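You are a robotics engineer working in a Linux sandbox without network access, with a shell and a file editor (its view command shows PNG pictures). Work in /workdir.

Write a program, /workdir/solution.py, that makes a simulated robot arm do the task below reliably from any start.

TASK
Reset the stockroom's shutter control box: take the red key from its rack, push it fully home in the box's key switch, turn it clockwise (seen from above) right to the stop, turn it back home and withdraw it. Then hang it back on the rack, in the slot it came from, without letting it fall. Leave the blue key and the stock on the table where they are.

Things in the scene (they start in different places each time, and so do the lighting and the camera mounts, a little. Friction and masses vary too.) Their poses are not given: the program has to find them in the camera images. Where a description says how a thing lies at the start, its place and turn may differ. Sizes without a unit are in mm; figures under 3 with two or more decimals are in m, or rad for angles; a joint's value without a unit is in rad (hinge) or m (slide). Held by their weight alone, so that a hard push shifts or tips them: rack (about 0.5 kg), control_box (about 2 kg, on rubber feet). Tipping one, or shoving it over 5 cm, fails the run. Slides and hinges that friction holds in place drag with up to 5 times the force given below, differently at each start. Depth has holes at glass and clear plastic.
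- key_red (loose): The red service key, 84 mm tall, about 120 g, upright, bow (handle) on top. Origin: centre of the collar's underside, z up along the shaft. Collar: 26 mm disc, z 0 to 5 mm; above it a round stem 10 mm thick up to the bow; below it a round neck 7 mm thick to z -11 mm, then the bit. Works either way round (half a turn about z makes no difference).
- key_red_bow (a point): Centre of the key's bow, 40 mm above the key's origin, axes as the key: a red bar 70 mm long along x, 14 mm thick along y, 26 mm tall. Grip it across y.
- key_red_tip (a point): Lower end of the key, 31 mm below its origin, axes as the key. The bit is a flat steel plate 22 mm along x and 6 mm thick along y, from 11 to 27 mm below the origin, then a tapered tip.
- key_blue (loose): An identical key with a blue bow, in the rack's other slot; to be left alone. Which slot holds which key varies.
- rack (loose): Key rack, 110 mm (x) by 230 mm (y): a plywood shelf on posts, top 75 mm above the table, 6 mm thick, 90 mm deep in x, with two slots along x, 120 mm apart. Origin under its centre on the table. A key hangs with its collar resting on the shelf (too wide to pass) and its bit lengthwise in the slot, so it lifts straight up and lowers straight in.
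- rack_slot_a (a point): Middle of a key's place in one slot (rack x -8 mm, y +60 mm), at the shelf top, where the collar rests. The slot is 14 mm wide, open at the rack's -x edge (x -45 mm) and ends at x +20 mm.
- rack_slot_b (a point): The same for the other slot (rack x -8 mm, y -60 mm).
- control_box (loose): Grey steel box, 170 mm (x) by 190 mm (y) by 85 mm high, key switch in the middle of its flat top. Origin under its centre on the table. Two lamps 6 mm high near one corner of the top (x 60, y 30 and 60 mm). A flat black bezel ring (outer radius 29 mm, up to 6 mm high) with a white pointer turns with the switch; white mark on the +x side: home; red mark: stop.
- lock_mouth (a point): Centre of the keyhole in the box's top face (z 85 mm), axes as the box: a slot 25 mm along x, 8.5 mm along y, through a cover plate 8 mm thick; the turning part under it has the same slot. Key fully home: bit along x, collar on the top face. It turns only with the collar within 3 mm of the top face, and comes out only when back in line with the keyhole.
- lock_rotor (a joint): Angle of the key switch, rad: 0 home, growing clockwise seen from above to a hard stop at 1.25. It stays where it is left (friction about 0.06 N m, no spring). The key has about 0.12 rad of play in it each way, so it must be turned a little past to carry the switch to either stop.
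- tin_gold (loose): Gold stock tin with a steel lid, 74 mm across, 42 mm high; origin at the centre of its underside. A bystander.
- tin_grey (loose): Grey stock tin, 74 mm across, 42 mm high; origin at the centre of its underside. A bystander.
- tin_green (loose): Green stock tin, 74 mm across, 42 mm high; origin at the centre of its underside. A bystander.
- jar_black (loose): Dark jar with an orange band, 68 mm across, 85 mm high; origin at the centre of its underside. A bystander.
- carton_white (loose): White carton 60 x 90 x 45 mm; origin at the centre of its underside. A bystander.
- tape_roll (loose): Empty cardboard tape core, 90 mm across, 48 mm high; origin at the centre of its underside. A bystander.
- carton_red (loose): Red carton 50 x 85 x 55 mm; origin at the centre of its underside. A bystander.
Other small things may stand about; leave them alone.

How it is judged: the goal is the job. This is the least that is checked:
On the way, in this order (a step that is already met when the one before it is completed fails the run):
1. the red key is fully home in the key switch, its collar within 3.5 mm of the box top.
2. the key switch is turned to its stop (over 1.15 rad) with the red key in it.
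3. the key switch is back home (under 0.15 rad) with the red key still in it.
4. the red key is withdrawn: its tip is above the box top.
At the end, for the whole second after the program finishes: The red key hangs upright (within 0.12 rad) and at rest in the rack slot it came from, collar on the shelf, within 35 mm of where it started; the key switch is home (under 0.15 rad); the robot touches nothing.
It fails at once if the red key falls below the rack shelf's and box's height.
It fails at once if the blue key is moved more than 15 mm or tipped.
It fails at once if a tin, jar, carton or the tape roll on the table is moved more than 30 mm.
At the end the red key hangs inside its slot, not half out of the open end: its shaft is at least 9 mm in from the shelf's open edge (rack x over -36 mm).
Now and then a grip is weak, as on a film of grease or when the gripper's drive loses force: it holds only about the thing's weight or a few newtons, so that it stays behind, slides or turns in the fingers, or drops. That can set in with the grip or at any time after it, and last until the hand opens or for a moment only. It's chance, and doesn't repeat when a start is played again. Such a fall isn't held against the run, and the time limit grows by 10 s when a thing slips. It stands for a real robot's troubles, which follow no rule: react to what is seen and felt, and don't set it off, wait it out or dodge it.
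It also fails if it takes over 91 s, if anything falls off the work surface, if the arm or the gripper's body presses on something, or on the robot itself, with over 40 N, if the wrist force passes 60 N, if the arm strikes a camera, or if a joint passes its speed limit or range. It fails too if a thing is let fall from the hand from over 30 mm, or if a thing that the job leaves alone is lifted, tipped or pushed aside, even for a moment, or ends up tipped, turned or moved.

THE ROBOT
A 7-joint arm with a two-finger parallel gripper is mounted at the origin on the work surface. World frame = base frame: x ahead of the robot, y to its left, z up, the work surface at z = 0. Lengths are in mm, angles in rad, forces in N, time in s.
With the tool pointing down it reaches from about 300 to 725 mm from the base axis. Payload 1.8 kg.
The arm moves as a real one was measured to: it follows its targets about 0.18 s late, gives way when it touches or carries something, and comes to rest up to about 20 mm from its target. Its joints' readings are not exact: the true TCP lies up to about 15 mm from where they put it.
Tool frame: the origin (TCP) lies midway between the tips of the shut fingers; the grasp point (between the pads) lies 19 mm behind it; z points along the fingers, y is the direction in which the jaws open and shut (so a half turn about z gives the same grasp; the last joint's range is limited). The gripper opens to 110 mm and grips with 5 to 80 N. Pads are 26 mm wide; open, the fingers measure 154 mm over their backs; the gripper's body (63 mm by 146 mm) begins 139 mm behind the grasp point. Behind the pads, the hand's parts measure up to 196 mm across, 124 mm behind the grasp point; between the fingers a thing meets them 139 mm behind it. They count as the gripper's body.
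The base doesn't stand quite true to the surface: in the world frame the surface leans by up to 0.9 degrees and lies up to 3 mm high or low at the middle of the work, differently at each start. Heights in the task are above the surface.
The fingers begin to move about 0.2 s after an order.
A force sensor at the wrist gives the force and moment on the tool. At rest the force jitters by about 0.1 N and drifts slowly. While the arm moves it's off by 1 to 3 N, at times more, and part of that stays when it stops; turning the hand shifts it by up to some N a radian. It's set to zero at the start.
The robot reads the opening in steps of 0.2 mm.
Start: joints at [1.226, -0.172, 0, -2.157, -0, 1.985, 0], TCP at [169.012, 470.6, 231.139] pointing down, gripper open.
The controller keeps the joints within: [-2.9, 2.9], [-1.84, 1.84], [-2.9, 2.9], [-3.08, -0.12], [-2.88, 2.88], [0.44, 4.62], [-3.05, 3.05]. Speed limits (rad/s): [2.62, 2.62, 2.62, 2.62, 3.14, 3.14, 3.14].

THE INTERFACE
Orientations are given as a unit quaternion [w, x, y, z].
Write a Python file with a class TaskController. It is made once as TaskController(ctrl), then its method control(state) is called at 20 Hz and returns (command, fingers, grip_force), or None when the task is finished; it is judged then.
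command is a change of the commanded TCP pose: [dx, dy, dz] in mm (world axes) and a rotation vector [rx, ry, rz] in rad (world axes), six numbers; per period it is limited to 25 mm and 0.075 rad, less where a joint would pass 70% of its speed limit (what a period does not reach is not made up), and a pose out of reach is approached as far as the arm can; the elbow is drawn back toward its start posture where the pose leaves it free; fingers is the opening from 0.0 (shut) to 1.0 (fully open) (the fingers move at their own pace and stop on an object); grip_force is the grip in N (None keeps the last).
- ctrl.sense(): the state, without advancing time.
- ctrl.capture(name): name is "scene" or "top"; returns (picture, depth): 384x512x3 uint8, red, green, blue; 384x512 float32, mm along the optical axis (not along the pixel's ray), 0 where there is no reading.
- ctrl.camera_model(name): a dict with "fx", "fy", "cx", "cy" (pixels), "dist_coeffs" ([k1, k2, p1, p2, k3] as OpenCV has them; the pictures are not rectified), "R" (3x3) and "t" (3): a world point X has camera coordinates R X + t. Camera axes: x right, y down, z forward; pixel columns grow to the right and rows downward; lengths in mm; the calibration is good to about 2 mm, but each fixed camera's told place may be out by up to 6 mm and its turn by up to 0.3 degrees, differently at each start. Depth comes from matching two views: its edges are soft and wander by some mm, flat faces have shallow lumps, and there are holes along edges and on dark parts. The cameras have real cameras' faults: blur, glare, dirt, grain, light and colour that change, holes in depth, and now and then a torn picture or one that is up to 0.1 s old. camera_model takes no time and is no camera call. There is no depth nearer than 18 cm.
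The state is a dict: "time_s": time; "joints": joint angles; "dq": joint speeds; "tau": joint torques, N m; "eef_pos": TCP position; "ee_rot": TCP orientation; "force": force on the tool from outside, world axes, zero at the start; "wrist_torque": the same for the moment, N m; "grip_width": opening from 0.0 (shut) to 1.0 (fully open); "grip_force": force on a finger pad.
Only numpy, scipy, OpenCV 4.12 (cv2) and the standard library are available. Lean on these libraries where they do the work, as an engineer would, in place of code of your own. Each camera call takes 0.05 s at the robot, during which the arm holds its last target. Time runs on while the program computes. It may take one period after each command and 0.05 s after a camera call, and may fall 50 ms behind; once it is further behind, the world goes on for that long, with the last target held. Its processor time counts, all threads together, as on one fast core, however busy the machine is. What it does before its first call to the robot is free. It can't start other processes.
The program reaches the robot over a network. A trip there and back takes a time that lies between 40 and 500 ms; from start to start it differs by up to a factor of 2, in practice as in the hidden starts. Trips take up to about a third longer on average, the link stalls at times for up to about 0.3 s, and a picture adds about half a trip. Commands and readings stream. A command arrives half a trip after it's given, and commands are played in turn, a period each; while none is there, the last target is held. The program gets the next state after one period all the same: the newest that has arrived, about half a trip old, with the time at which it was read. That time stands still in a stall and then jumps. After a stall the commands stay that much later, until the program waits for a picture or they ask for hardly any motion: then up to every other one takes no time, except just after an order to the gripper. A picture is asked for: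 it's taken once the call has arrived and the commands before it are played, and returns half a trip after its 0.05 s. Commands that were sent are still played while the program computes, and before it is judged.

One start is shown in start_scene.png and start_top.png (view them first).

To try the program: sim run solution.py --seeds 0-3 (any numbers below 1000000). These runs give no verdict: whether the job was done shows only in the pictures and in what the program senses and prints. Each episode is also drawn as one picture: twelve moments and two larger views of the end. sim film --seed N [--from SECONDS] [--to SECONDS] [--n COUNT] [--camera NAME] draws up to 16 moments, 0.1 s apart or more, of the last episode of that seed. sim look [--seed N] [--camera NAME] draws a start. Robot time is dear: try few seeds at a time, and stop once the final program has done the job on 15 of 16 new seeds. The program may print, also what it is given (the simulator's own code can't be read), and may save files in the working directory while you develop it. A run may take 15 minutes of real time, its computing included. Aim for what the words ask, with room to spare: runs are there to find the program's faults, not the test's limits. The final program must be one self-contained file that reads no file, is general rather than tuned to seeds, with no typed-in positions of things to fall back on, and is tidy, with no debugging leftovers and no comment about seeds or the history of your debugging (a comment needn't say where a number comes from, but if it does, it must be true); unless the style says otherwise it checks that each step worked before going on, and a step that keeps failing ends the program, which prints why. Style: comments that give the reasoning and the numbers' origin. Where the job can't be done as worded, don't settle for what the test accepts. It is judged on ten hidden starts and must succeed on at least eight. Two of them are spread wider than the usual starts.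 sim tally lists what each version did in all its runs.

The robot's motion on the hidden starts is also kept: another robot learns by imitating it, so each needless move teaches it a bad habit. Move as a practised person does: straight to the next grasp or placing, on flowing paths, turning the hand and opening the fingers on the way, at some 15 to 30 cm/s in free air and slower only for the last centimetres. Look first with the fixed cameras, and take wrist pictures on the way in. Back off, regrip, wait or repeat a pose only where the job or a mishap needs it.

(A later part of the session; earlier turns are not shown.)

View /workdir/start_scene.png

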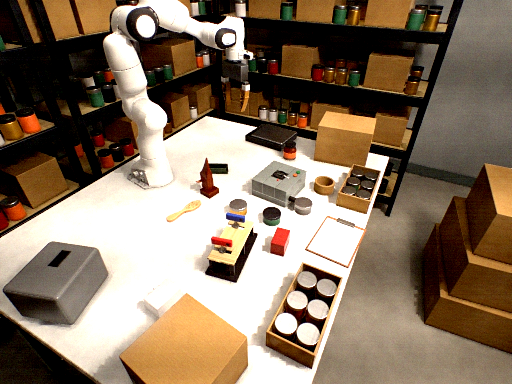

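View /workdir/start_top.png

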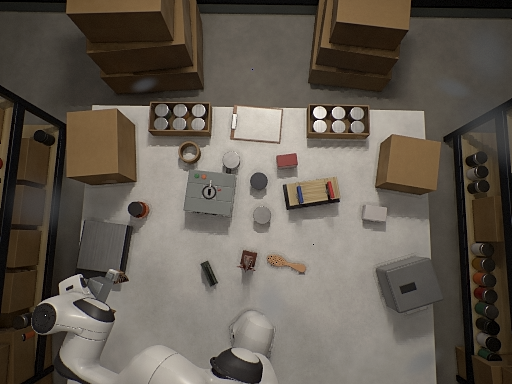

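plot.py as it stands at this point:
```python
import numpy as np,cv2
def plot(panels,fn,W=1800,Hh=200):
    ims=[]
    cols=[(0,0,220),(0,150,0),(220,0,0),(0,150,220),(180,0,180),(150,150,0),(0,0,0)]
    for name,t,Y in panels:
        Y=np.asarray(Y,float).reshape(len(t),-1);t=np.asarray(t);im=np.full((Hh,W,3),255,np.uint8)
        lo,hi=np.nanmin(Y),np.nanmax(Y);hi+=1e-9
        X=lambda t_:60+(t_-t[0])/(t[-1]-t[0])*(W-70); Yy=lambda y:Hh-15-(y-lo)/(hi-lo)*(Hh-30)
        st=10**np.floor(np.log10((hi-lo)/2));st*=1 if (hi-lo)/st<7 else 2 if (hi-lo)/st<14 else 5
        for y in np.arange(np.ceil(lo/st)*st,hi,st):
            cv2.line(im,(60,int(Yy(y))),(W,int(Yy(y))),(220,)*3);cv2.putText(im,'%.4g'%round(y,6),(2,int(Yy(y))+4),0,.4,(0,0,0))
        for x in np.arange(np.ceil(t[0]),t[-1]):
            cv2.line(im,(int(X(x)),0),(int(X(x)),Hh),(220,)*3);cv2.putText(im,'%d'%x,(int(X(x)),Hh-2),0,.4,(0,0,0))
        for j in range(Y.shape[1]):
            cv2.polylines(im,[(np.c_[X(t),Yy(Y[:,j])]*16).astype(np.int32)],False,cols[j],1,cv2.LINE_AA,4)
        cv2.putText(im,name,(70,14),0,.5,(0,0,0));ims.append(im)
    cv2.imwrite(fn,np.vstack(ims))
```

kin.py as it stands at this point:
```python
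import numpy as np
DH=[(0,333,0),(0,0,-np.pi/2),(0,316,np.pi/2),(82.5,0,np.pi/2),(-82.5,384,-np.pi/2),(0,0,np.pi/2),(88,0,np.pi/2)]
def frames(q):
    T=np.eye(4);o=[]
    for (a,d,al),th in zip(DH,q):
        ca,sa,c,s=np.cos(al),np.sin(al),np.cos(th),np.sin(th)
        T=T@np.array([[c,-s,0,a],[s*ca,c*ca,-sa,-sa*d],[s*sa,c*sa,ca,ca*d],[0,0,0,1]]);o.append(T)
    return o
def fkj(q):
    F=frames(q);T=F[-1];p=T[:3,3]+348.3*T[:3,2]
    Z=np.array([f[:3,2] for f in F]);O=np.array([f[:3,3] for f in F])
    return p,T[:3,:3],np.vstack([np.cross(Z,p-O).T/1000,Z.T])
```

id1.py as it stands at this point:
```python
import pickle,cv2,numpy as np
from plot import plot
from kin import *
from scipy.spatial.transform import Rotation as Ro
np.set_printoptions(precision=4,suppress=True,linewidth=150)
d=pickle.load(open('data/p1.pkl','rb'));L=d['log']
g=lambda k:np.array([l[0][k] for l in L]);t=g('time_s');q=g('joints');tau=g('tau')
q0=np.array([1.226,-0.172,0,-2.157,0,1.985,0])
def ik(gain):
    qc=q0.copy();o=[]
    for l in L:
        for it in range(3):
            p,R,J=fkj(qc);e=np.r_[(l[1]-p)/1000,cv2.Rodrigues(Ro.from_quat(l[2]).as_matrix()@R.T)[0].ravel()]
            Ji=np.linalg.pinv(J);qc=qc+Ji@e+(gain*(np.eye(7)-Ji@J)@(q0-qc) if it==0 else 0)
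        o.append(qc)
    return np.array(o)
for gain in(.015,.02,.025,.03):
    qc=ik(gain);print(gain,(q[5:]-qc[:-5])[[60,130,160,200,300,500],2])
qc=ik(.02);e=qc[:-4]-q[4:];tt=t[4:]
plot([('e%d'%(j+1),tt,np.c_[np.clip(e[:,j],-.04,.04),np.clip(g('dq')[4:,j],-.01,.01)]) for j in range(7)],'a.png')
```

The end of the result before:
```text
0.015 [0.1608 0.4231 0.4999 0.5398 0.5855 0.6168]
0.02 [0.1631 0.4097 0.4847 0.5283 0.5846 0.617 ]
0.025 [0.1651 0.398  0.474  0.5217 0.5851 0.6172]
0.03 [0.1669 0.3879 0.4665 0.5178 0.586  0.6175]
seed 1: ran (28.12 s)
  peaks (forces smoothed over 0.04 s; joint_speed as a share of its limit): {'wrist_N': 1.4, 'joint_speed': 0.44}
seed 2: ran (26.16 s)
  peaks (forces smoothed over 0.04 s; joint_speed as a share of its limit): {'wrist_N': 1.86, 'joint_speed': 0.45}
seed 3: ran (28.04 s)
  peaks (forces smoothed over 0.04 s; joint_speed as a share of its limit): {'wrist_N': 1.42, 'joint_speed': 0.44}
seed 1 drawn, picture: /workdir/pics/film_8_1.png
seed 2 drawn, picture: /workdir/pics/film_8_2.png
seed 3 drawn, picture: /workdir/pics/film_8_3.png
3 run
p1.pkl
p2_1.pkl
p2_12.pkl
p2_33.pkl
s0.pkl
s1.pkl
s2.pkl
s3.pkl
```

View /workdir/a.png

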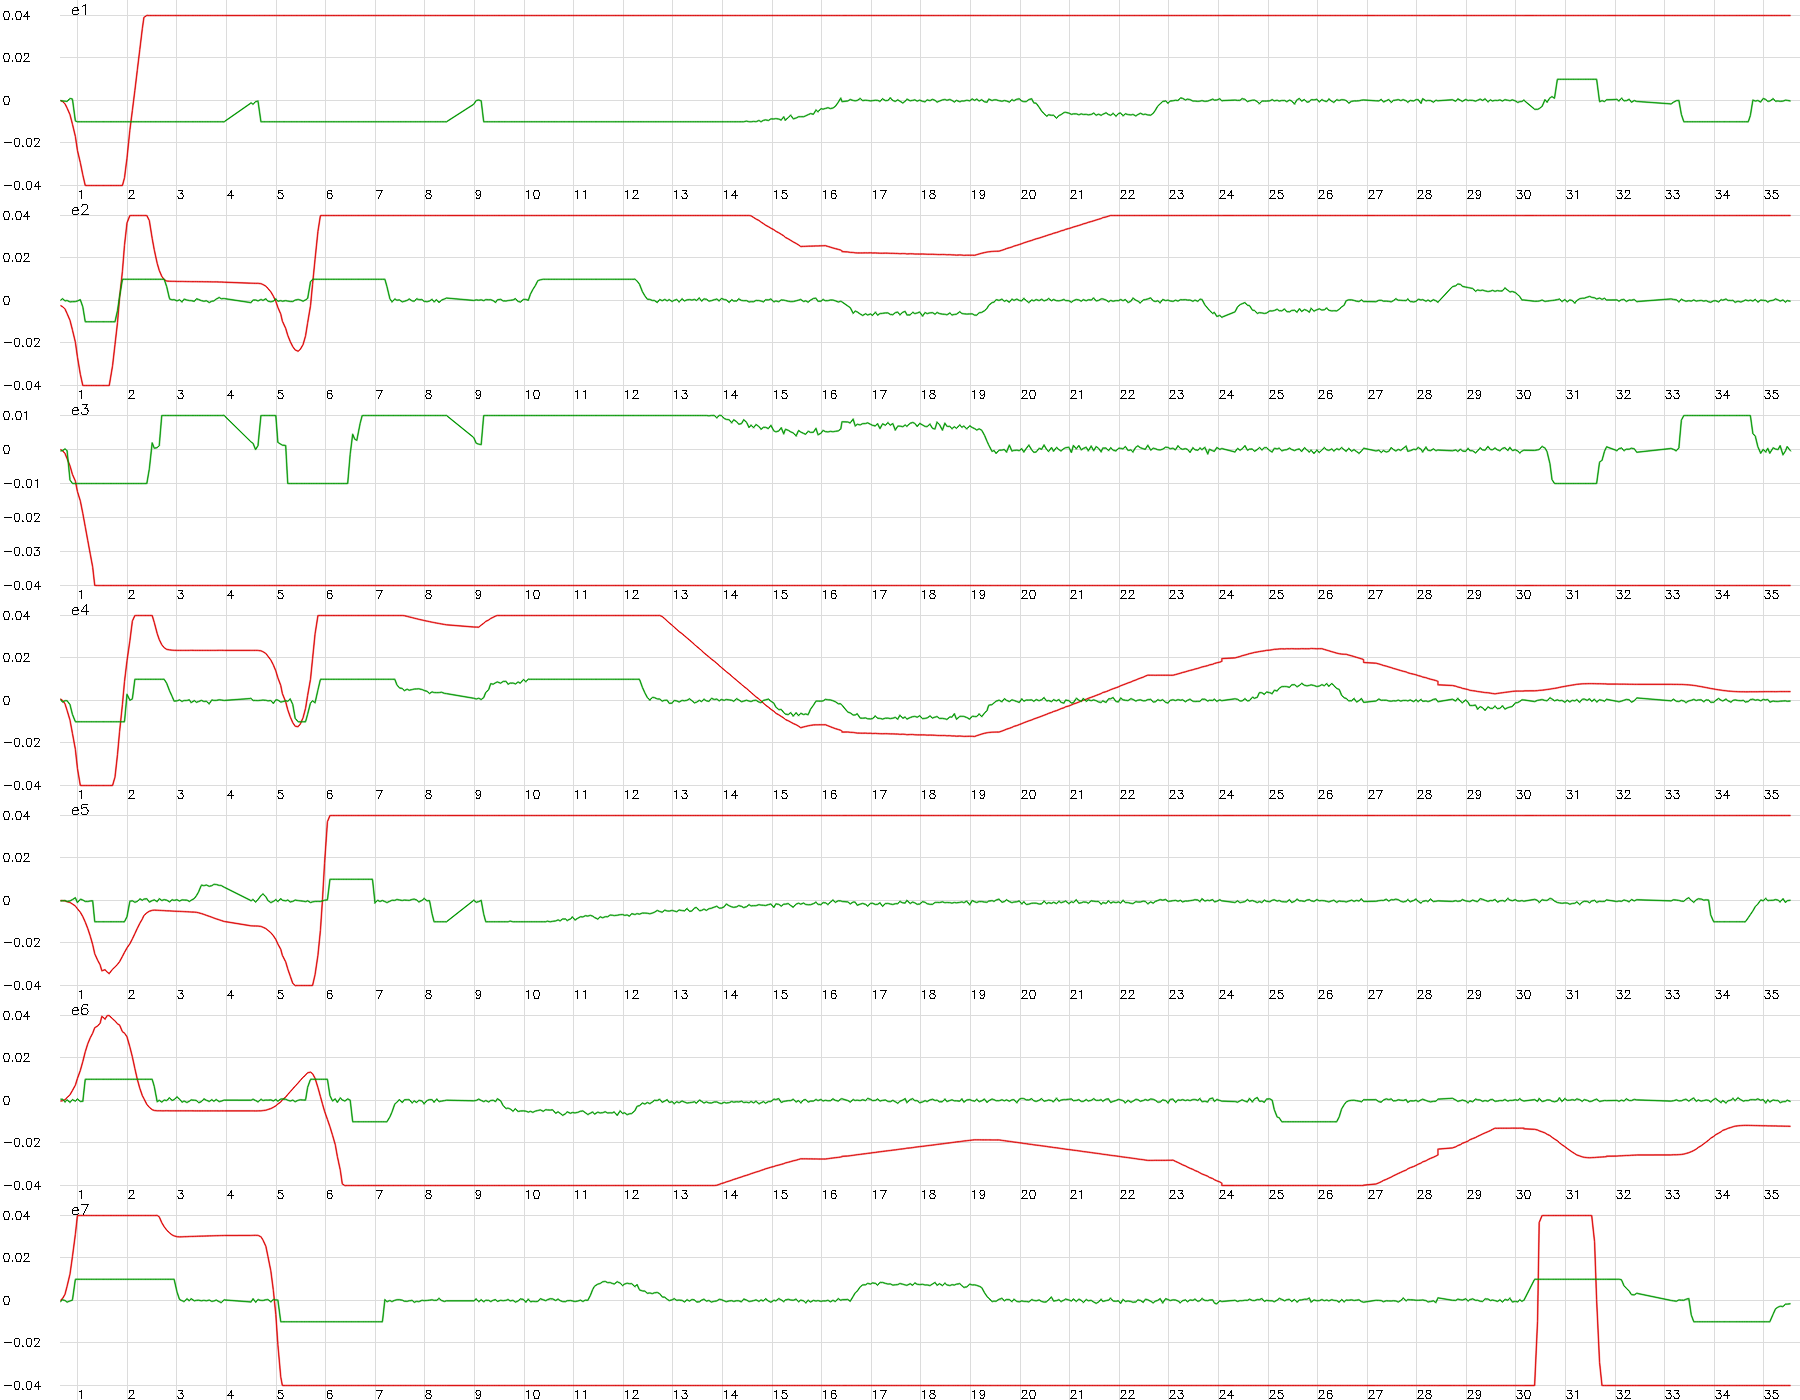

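```bash
cd /workdir; sed -i 's/@(q0-qc) if/@((q0-qc)*[0,0,1,0,0,0,0]) if/; s/for gain in(.015,.02,.025,.03)/for gain in(.03,.04,.05,.06)/; s/qc=ik(.02)/qc=ik(.05)/' id1.py; python3 id1.py
```

View /workdir/a.png

```text
0.03 [-0.0008  0.0262  0.0311  0.0195 -0.008  -0.011 ]
0.04 [-0.0351 -0.0447 -0.036  -0.0298 -0.0239 -0.0124]
0.05 [-0.0634 -0.0963 -0.079  -0.0559 -0.0291 -0.0127]
0.06 [-0.0868 -0.1349 -0.1073 -0.0699 -0.0309 -0.0129]
```

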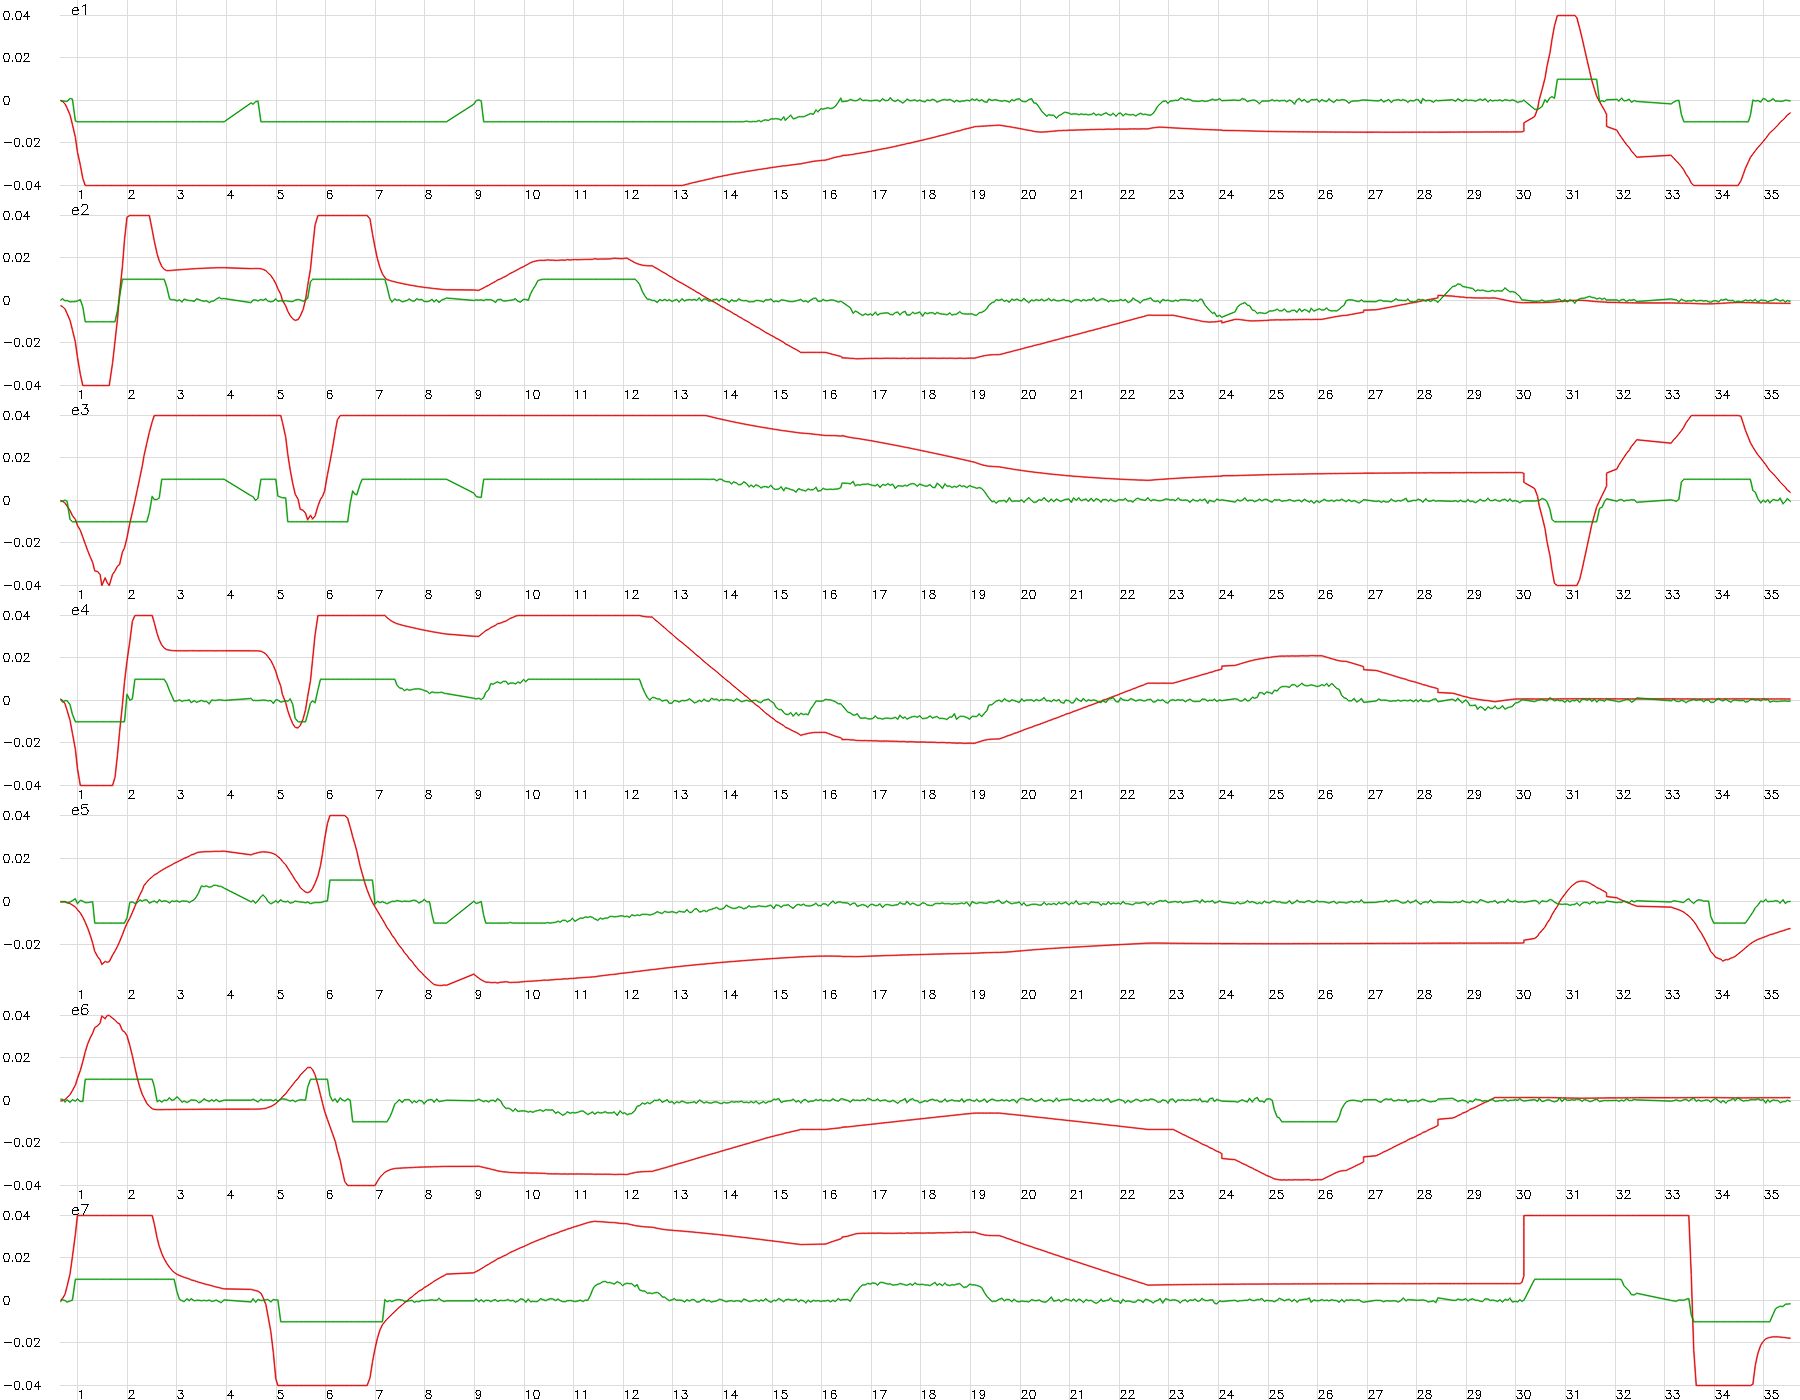

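```bash
cd /workdir; cat > id2.py <<'E'
import pickle,cv2,numpy as np,sys
from plot import plot
from kin import *
from scipy.spatial.transform import Rotation as Ro
np.set_printoptions(precision=3,suppress=True,linewidth=170)
q0=np.array([1.226,-0.172,0,-2.157,0,1.985,0])
def ik(L,gain,mode):
    qc=q0.copy();o=[]
    for l in L:
        for it in range(3):
            p,R,J=fkj(qc);e=np.r_[(l[1]-p)/1000,cv2.Rodrigues(Ro.from_quat(l[2]).as_matrix()@R.T)[0].ravel()]
            Ji=np.linalg.pinv(J);N=np.eye(7)-Ji@J
            qc=qc+Ji@e+(-gain*qc[2]*N[:,2]/N[2,2]**mode if it==0 else 0)
        o.append(qc)
    return np.array(o)
def grav(q):
    F=frames(q);A=np.zeros((7,24))
    for k in range(1,7):
        for j in range(k+1):
            z=F[j][:3,2];A[j,4*k-4]=np.cross(z,F[k][:3,3]-F[j][:3,3])[2]/100
            A[j,4*k-3:4*k]=np.cross(z,F[k][:3,:3].T)[:,2]
    return A
def fit(fn,gain,mode,lag,off,show=False):
    L=pickle.load(open(fn,'rb'))['log']
    g=lambda k:np.array([l[0][k] for l in L]);t=g('time_s');q=g('joints');tau=g('tau');dq=g('dq')
    qc=ik(L,gain,mode);A=[];b=[];idx=[]
    for i in range(10,len(L),1):
        if abs(dq[i]).max()>.15 or np.diff(t[i-8:i+1]).max()>.08 or np.diff(t[i-8:i+1]).min()<.02:continue
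        J=fkj(q[i])[2];Jv=J[:3]+np.cross(J[3:].T,-off*frames(q[i])[-1][:3,2]).T;Jw=J[3:];e=qc[i-lag]-q[i]
        A.append(np.c_[np.diag(e),Jv.T@Jv@e,Jw.T@Jw@e,-np.diag(dq[i]),-Jv.T@Jv@dq[i],-Jw.T@Jw@dq[i],grav(q[i])]);b.append(tau[i]);idx.append(i)
    A=np.vstack(A);b=np.hstack(b);c=np.linalg.lstsq(A,b,rcond=1e-8)[0];r=b-A@c
    print(gain,mode,lag,off,r.std().round(4),c[:18])
    if show:
        u=(b-A[:,18:]@c[18:]).reshape(-1,7);r=r.reshape(-1,7)
        plot([('u%d'%(j+1),t[idx],np.c_[u[:,j],np.clip(dq[idx,j]*50,-.3,.3),r[:,j]]) for j in range(7)],'a.png')
if __name__=='__main__':
  for gain,mode in((.03,0),(.0325,0),(.035,0),(.02,1),(.025,.5)):fit('data/p1.pkl',gain,mode,5,0)
  for off in(.1,.241):fit('data/p1.pkl',.0325,0,5,off)
  for lag in(3,4,6):fit('data/p1.pkl',.0325,0,lag,0)
  fit('data/p1.pkl',.0325,0,5,0,True)
E
python3 id2.py
```

View /workdir/a.png

```text
0.03 0 5 0 0.1858 [ 16.42   61.365 -22.789  14.952  21.519  38.259  10.755 331.893  11.552 -17.032   8.175  -6.77    3.654 -32.879   4.142   1.092  41.215   2.037]
0.0325 0 5 0 0.1776 [ 32.983  63.321 -18.784  16.836  28.048  36.946  12.905 297.648   7.898 -13.862   7.918  -9.774   3.52  -26.314   4.522   1.466  38.485   1.193]
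0.035 0 5 0 0.1577 [ 46.329  62.711  30.569  19.031  32.831  36.467  14.561 251.978   4.772  -5.789   6.939  -1.768   4.395 -15.288   5.091   2.574  27.649  -0.282]
0.02 1 5 0 0.1315 [ 38.442  60.562  40.74   19.471  31.568  36.948  14.085 245.722   4.669   5.84    7.443  13.374   6.792   4.485   3.725   3.552   8.428  -1.351]
0.025 0.5 5 0 0.1554 [ 45.961  62.613  31.964  18.914  31.659  36.656  14.752 253.3     4.453  -3.862   6.755  -0.072   4.446 -13.386   5.002   2.749  26.868  -0.484]
0.0325 0 5 0.1 0.1704 [ 37.054  51.304 -15.488  17.89   26.387  33.284  10.816 368.755  11.192 -13.547   7.183 -10.505   2.869 -24.491   4.321   1.315  55.86    1.759]
0.0325 0 5 0.241 0.2203 [ 56.231  27.58   -6.277  24.457  27.214  22.862   6.827 439.682  17.321 -13.505   4.738 -11.264   3.487 -22.261   3.496   0.654  77.211   3.099]
0.0325 0 3 0 0.2059 [ 36.071  58.474 -13.951  18.063  25.562  34.187  13.735 276.684   5.949  -9.602   5.063 -11.715   1.036 -21.053   7.885   3.323  87.21    1.298]
0.0325 0 4 0 0.1833 [ 34.078  61.229 -15.158  17.198  27.391  35.928  13.348 291.319   7.502 -11.785   6.686 -10.751   2.422 -24.095   6.168   2.504  62.878   1.381]
0.0325 0 6 0 0.182 [ 32.537  64.723 -23.153  16.754  27.881  37.446  12.516 298.985   7.657 -15.886   8.396  -8.448   4.062 -27.846   3.07    0.477  16.621   0.897]
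0.0325 0 5 0 0.1776 [ 32.983  63.321 -18.784  16.836  28.048  36.946  12.905 297.648   7.898 -13.862   7.918  -9.774   3.52  -26.314   4.522   1.466  38.485   1.193]
```

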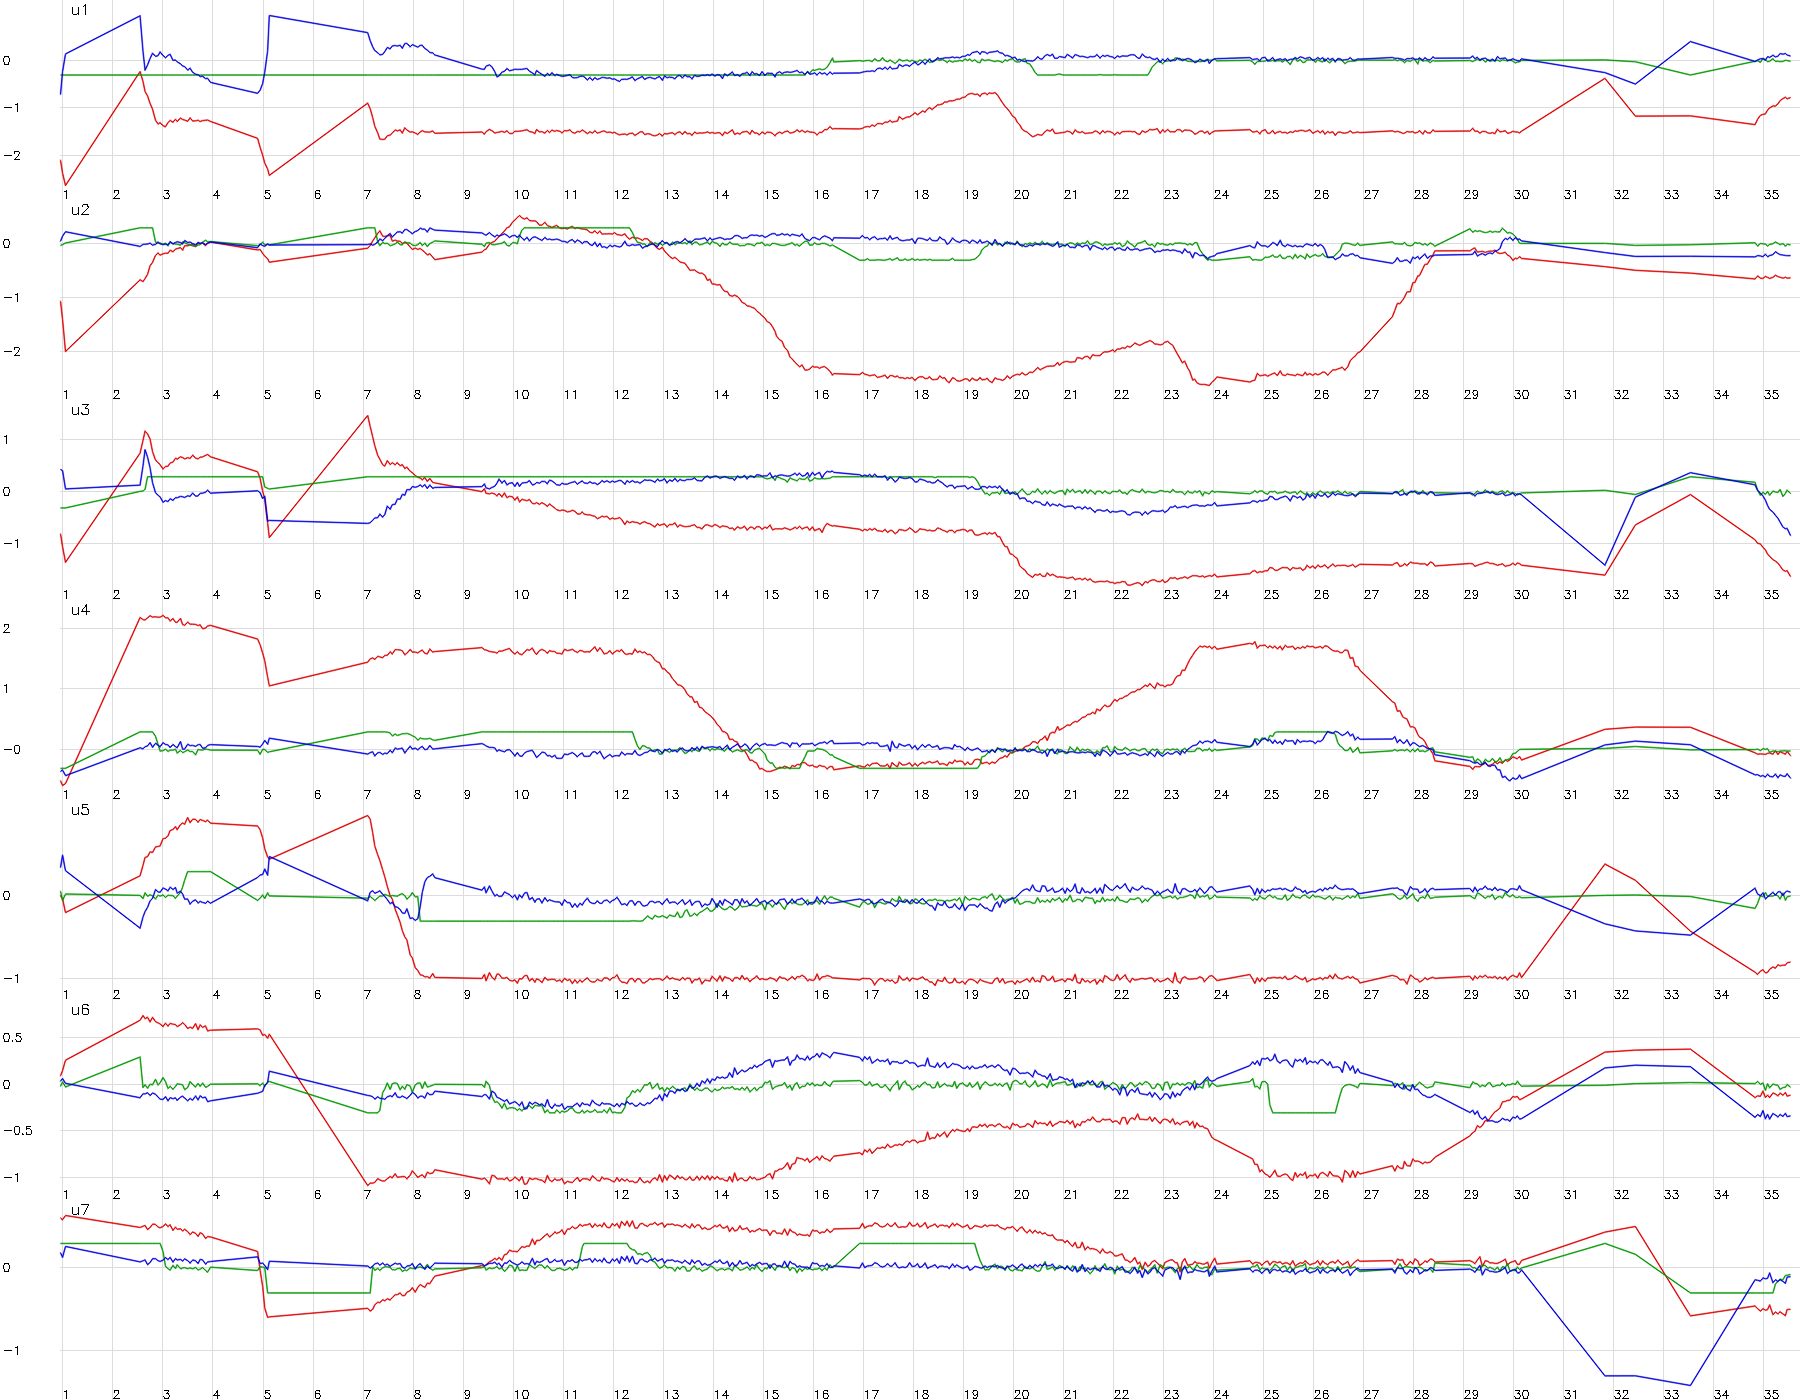

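```bash
cd /workdir; python3 - <<'E'
from id2 import *
for off in(.1,.15,.2,.241):fit('data/p1.pkl',.02,1,5,off)
for g in(.019,.021):fit('data/p1.pkl',g,1,5,.15)
for f in('1','12','33'):
  for lag in(4,5):fit('data/p2_%s.pkl'%f,.02,1,lag,.15)
fit('data/p1.pkl',.02,1,5,.15,True)
E
```

View /workdir/a.png

```text
0.02 1 5 0.1 0.1012 [ 43.882  50.504  39.133  20.65   30.768  33.356  13.088 301.134   6.355   9.025   7.514  12.223   6.139   4.837   3.632   3.313  17.504  -0.894]
0.02 1 5 0.15 0.0884 [ 49.02   44.022  37.71   22.001  30.605  30.644  12.687 328.02    7.017  11.836   7.46   11.369   5.912   5.475   3.651   3.304  22.515  -0.791]
0.02 1 5 0.2 0.0835 [ 56.127  36.85   35.912  24.025  30.78   27.263  12.432 349.792   7.413  15.623   7.341  10.391   5.827   6.533   3.713   3.376  26.824  -0.802]
0.02 1 5 0.241 0.0893 [ 63.356  30.878  34.288  26.206  31.283  24.077  12.376 360.373   7.46   19.414   7.222   9.588   5.892   7.732   3.8     3.478  28.934  -0.895]
0.019 1 5 0.15 0.0933 [ 53.834  44.424  43.269  21.8    28.556  30.848  12.923 328.201   6.985   8.312   6.695   9.696   5.28   -1.532   4.13    3.21   29.125  -0.632]
0.021 1 5 0.15 0.0954 [ 43.897  43.498  32.201  21.964  31.746  30.525  12.265 334.315   7.391  13.686   7.887  11.558   6.195  11.993   3.239   3.293  20.138  -0.805]
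0.02 1 4 0.15 0.21 [ 28.248  28.204  36.279  14.218  31.653  33.48    6.576 193.866   9.379   5.886   5.784   8.715   1.225   7.875   0.778  -0.219  33.748   1.503]
0.02 1 5 0.15 0.1497 [ 31.665  36.507  36.764  17.001  36.277  35.909   6.569 304.008  17.177   5.726   6.542   7.881   3.982   6.914   2.688   0.855  31.999   2.554]
0.02 1 4 0.15 0.2231 [ 27.447  26.479  35.804  15.13   31.792  32.711   9.406 161.009   5.473   3.047   5.366   9.436   1.191   5.96   -0.715  -0.737  29.334   1.137]
0.02 1 5 0.15 0.1629 [ 31.759  34.806  37.273  18.007  36.967  35.869  12.408 257.497   9.548   3.762   6.494   8.858   3.572   6.121   2.524   1.225  29.898   1.351]
0.02 1 4 0.15 0.1886 [ 35.914  34.056  26.571  17.477  29.972  35.415   7.887 268.664  15.854   5.46    6.482   4.88    3.342   4.898   3.483   0.855  34.412   2.563]
0.02 1 5 0.15 0.1777 [ 40.885  44.605  25.555  17.688  34.133  35.983   2.392 412.739  23.296   5.434   7.728   4.115   5.147   3.273   2.954   0.995  29.102   2.403]
0.02 1 5 0.15 0.0884 [ 49.02   44.022  37.71   22.001  30.605  30.644  12.687 328.02    7.017  11.836   7.46   11.369   5.912   5.475   3.651   3.304  22.515  -0.791]
```

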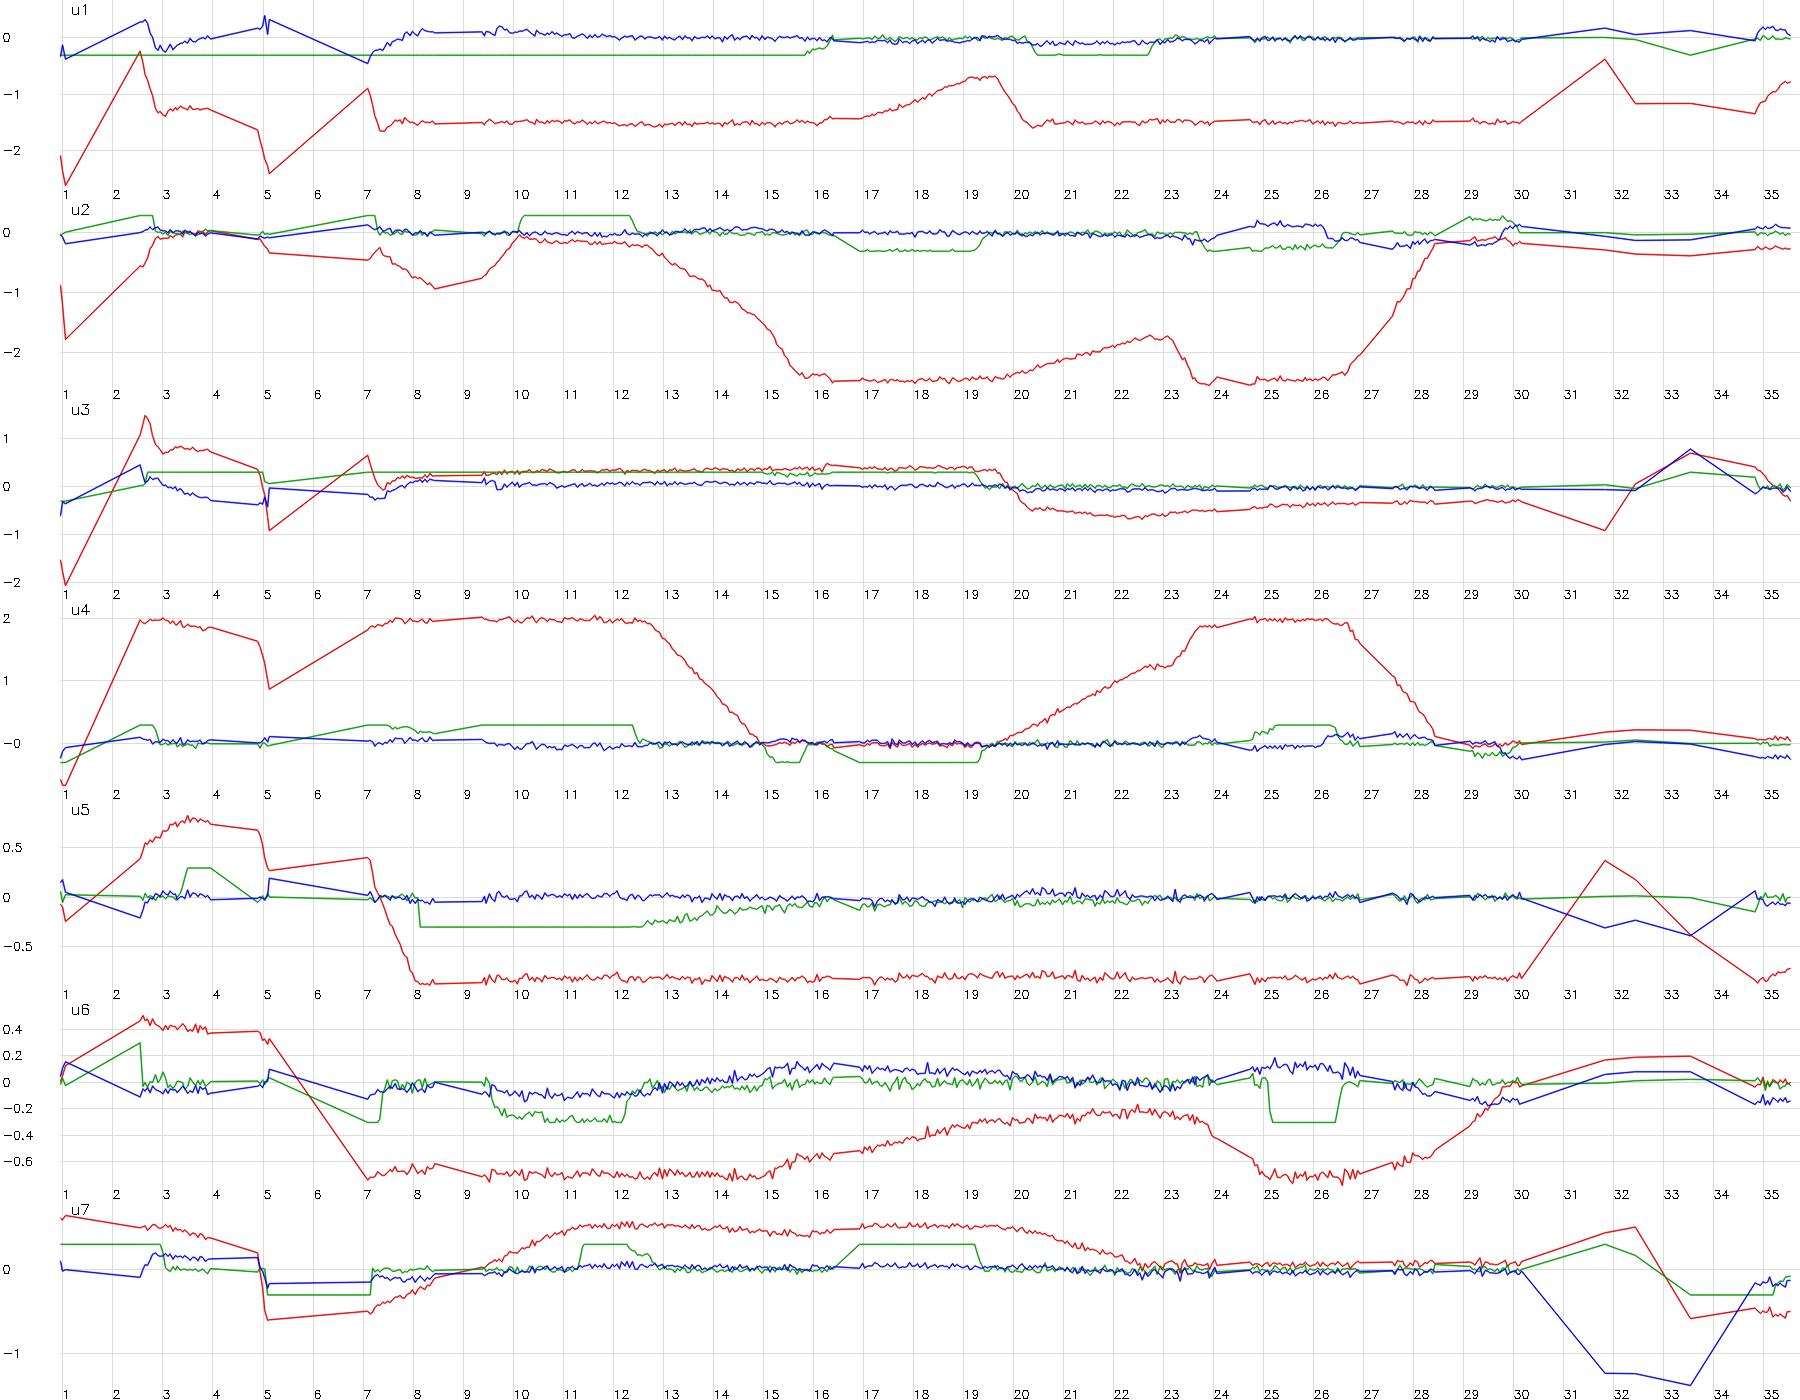

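```bash
cd /workdir; cat > id3.py <<'E'
from id2 import *
Kq=np.array([40,30,50,25,35,25,10.]);Dq=np.array([4,6,5,5,3,2,1.])
def KD(q,off=.2413,kx=400,kr=15):
    J=fkj(q)[2];Jv=J[:3]+np.cross(J[3:].T,-off*frames(q)[-1][:3,2]).T;Jw=J[3:]
    return np.diag(Kq)+kx*Jv.T@Jv+kr*Jw.T@Jw,np.diag(Dq)+37*Jv.T@Jv+2*Jw.T@Jw
if __name__=='__main__':
  G=[];TT=[];S=[];I=[]
  for n,fn in enumerate(('p1','p2_1','p2_12','p2_33')):
    L=pickle.load(open('data/%s.pkl'%fn,'rb'))['log']
    g=lambda k:np.array([l[0][k] for l in L]);t=g('time_s');q=g('joints');tau=g('tau');dq=g('dq')
    # friction from tau: tau = gravity + f*sign + b*dq + bias + inertia
    ddq=np.gradient(dq,axis=0)/.05
    A=[];b=[];jj=[]
    for i in range(5,len(L)-2):
        if np.diff(t[i-2:i+3]).max()>.08 or np.diff(t[i-2:i+3]).min()<.02 or abs(ddq[i]).max()>1.0:continue
        k=abs(dq[i])>.004;J=fkj(q[i])[2]
        A.append(np.c_[np.diag(np.sign(dq[i])),np.diag(dq[i]),np.eye(7),np.diag(ddq[i]),J[:3].T@J[:3]@ddq[i],grav(q[i])][k]);b.append(tau[i][k])
    A=np.vstack(A);b=np.hstack(b);c=np.linalg.lstsq(A,b,rcond=1e-6)[0];print(fn,(b-A@c).std(),'\n f',c[:7],'\n v',c[7:14],'\n b',c[14:21],'\n m',c[21:29])
    qc=ik(L,.02,1);U=[]
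    for i in range(8,len(L)):
        K,D=KD(q[i]);U.append(K@(qc[i-5]-q[i])-D@dq[i])
    U=np.array(U);v=dq[8:];sl=abs(dq[8:]).max(1)<.12
    print(' +',np.array([np.median(U[sl&(v[:,j]>.004),j]) for j in range(7)]),'\n -',np.array([np.median(U[sl&(v[:,j]<-.004),j]) for j in range(7)]))
    if n==0: plot([('u%d'%(j+1),t[8:],np.c_[np.clip(U[:,j],-3,3),np.clip(v[:,j]*50,-.3,.3)]) for j in range(7)],'a.png')
E
python3 id3.py 2>/dev/null
```

View /workdir/a.png

```text
p1 0.09213446071745153 
 f [0.619 1.189 0.572 0.988 1.019 0.688 0.503] 
 v [-0.032  0.844  2.108  0.2   -0.801 -1.464  0.075] 
 b [ -0.847  37.344  -0.273 -25.497   0.648 -27.415   0.02 ] 
 m [ 0.657  0.977  0.48  -0.146 -0.671  0.021  0.041  3.164]
 + [   nan -0.263  0.795  2.242  0.975    nan  0.529] 
 - [-1.338 -2.653 -1.326  0.23  -0.95  -0.573 -0.487]
p2_1 0.18380714511548463 
 f [0.574 0.807 0.597 0.99  0.805 0.55  0.516] 
 v [ 2.071  0.526  3.225  0.224  0.412 -1.043  0.062] 
 b [ -0.438  38.675  -0.032 -34.858   1.396  -4.281   0.019] 
 m [ 0.772  1.057  0.64  -0.288  0.309  0.028  0.064  4.012]
 + [ 0.783 -0.701  1.277  2.103  0.823  0.578  0.535] 
 - [-1.617 -1.442 -1.006  0.282 -0.792 -0.619 -0.507]
p2_12 0.23689296141624436 
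 f [0.728 0.825 0.56  0.986 0.479 0.548 0.517] 
 v [ 1.377  0.461  2.462  0.249  1.893 -0.967  0.054] 
 b [ -0.397 -41.479   0.106  34.32    1.07   30.938   0.025] 
 m [ 0.714  1.052  0.735 -0.256  0.403  0.051  0.063  3.66 ]
 + [ 0.809 -0.727  1.295  2.116    nan  0.575  0.534] 
 - [-1.643 -1.561 -1.14   0.271 -0.793 -0.621 -0.509]
p2_33 0.20036451350311626 
 f [0.703 0.809 0.599 0.964 0.702 0.58  0.526] 
 v [ 1.518  0.415  2.47   0.227  0.935 -1.137  0.05 ] 
 b [ -0.654 -12.295  -0.167  17.248   2.476  38.094   0.017] 
 m [ 0.549  1.097  0.628 -0.283  0.702  0.056  0.07   4.048]
 + [ 0.965 -0.727  1.227  2.11   0.858  0.583  0.52 ] 
 - [-1.483 -1.643 -1.099  0.272 -0.819 -0.614 -0.509]
```

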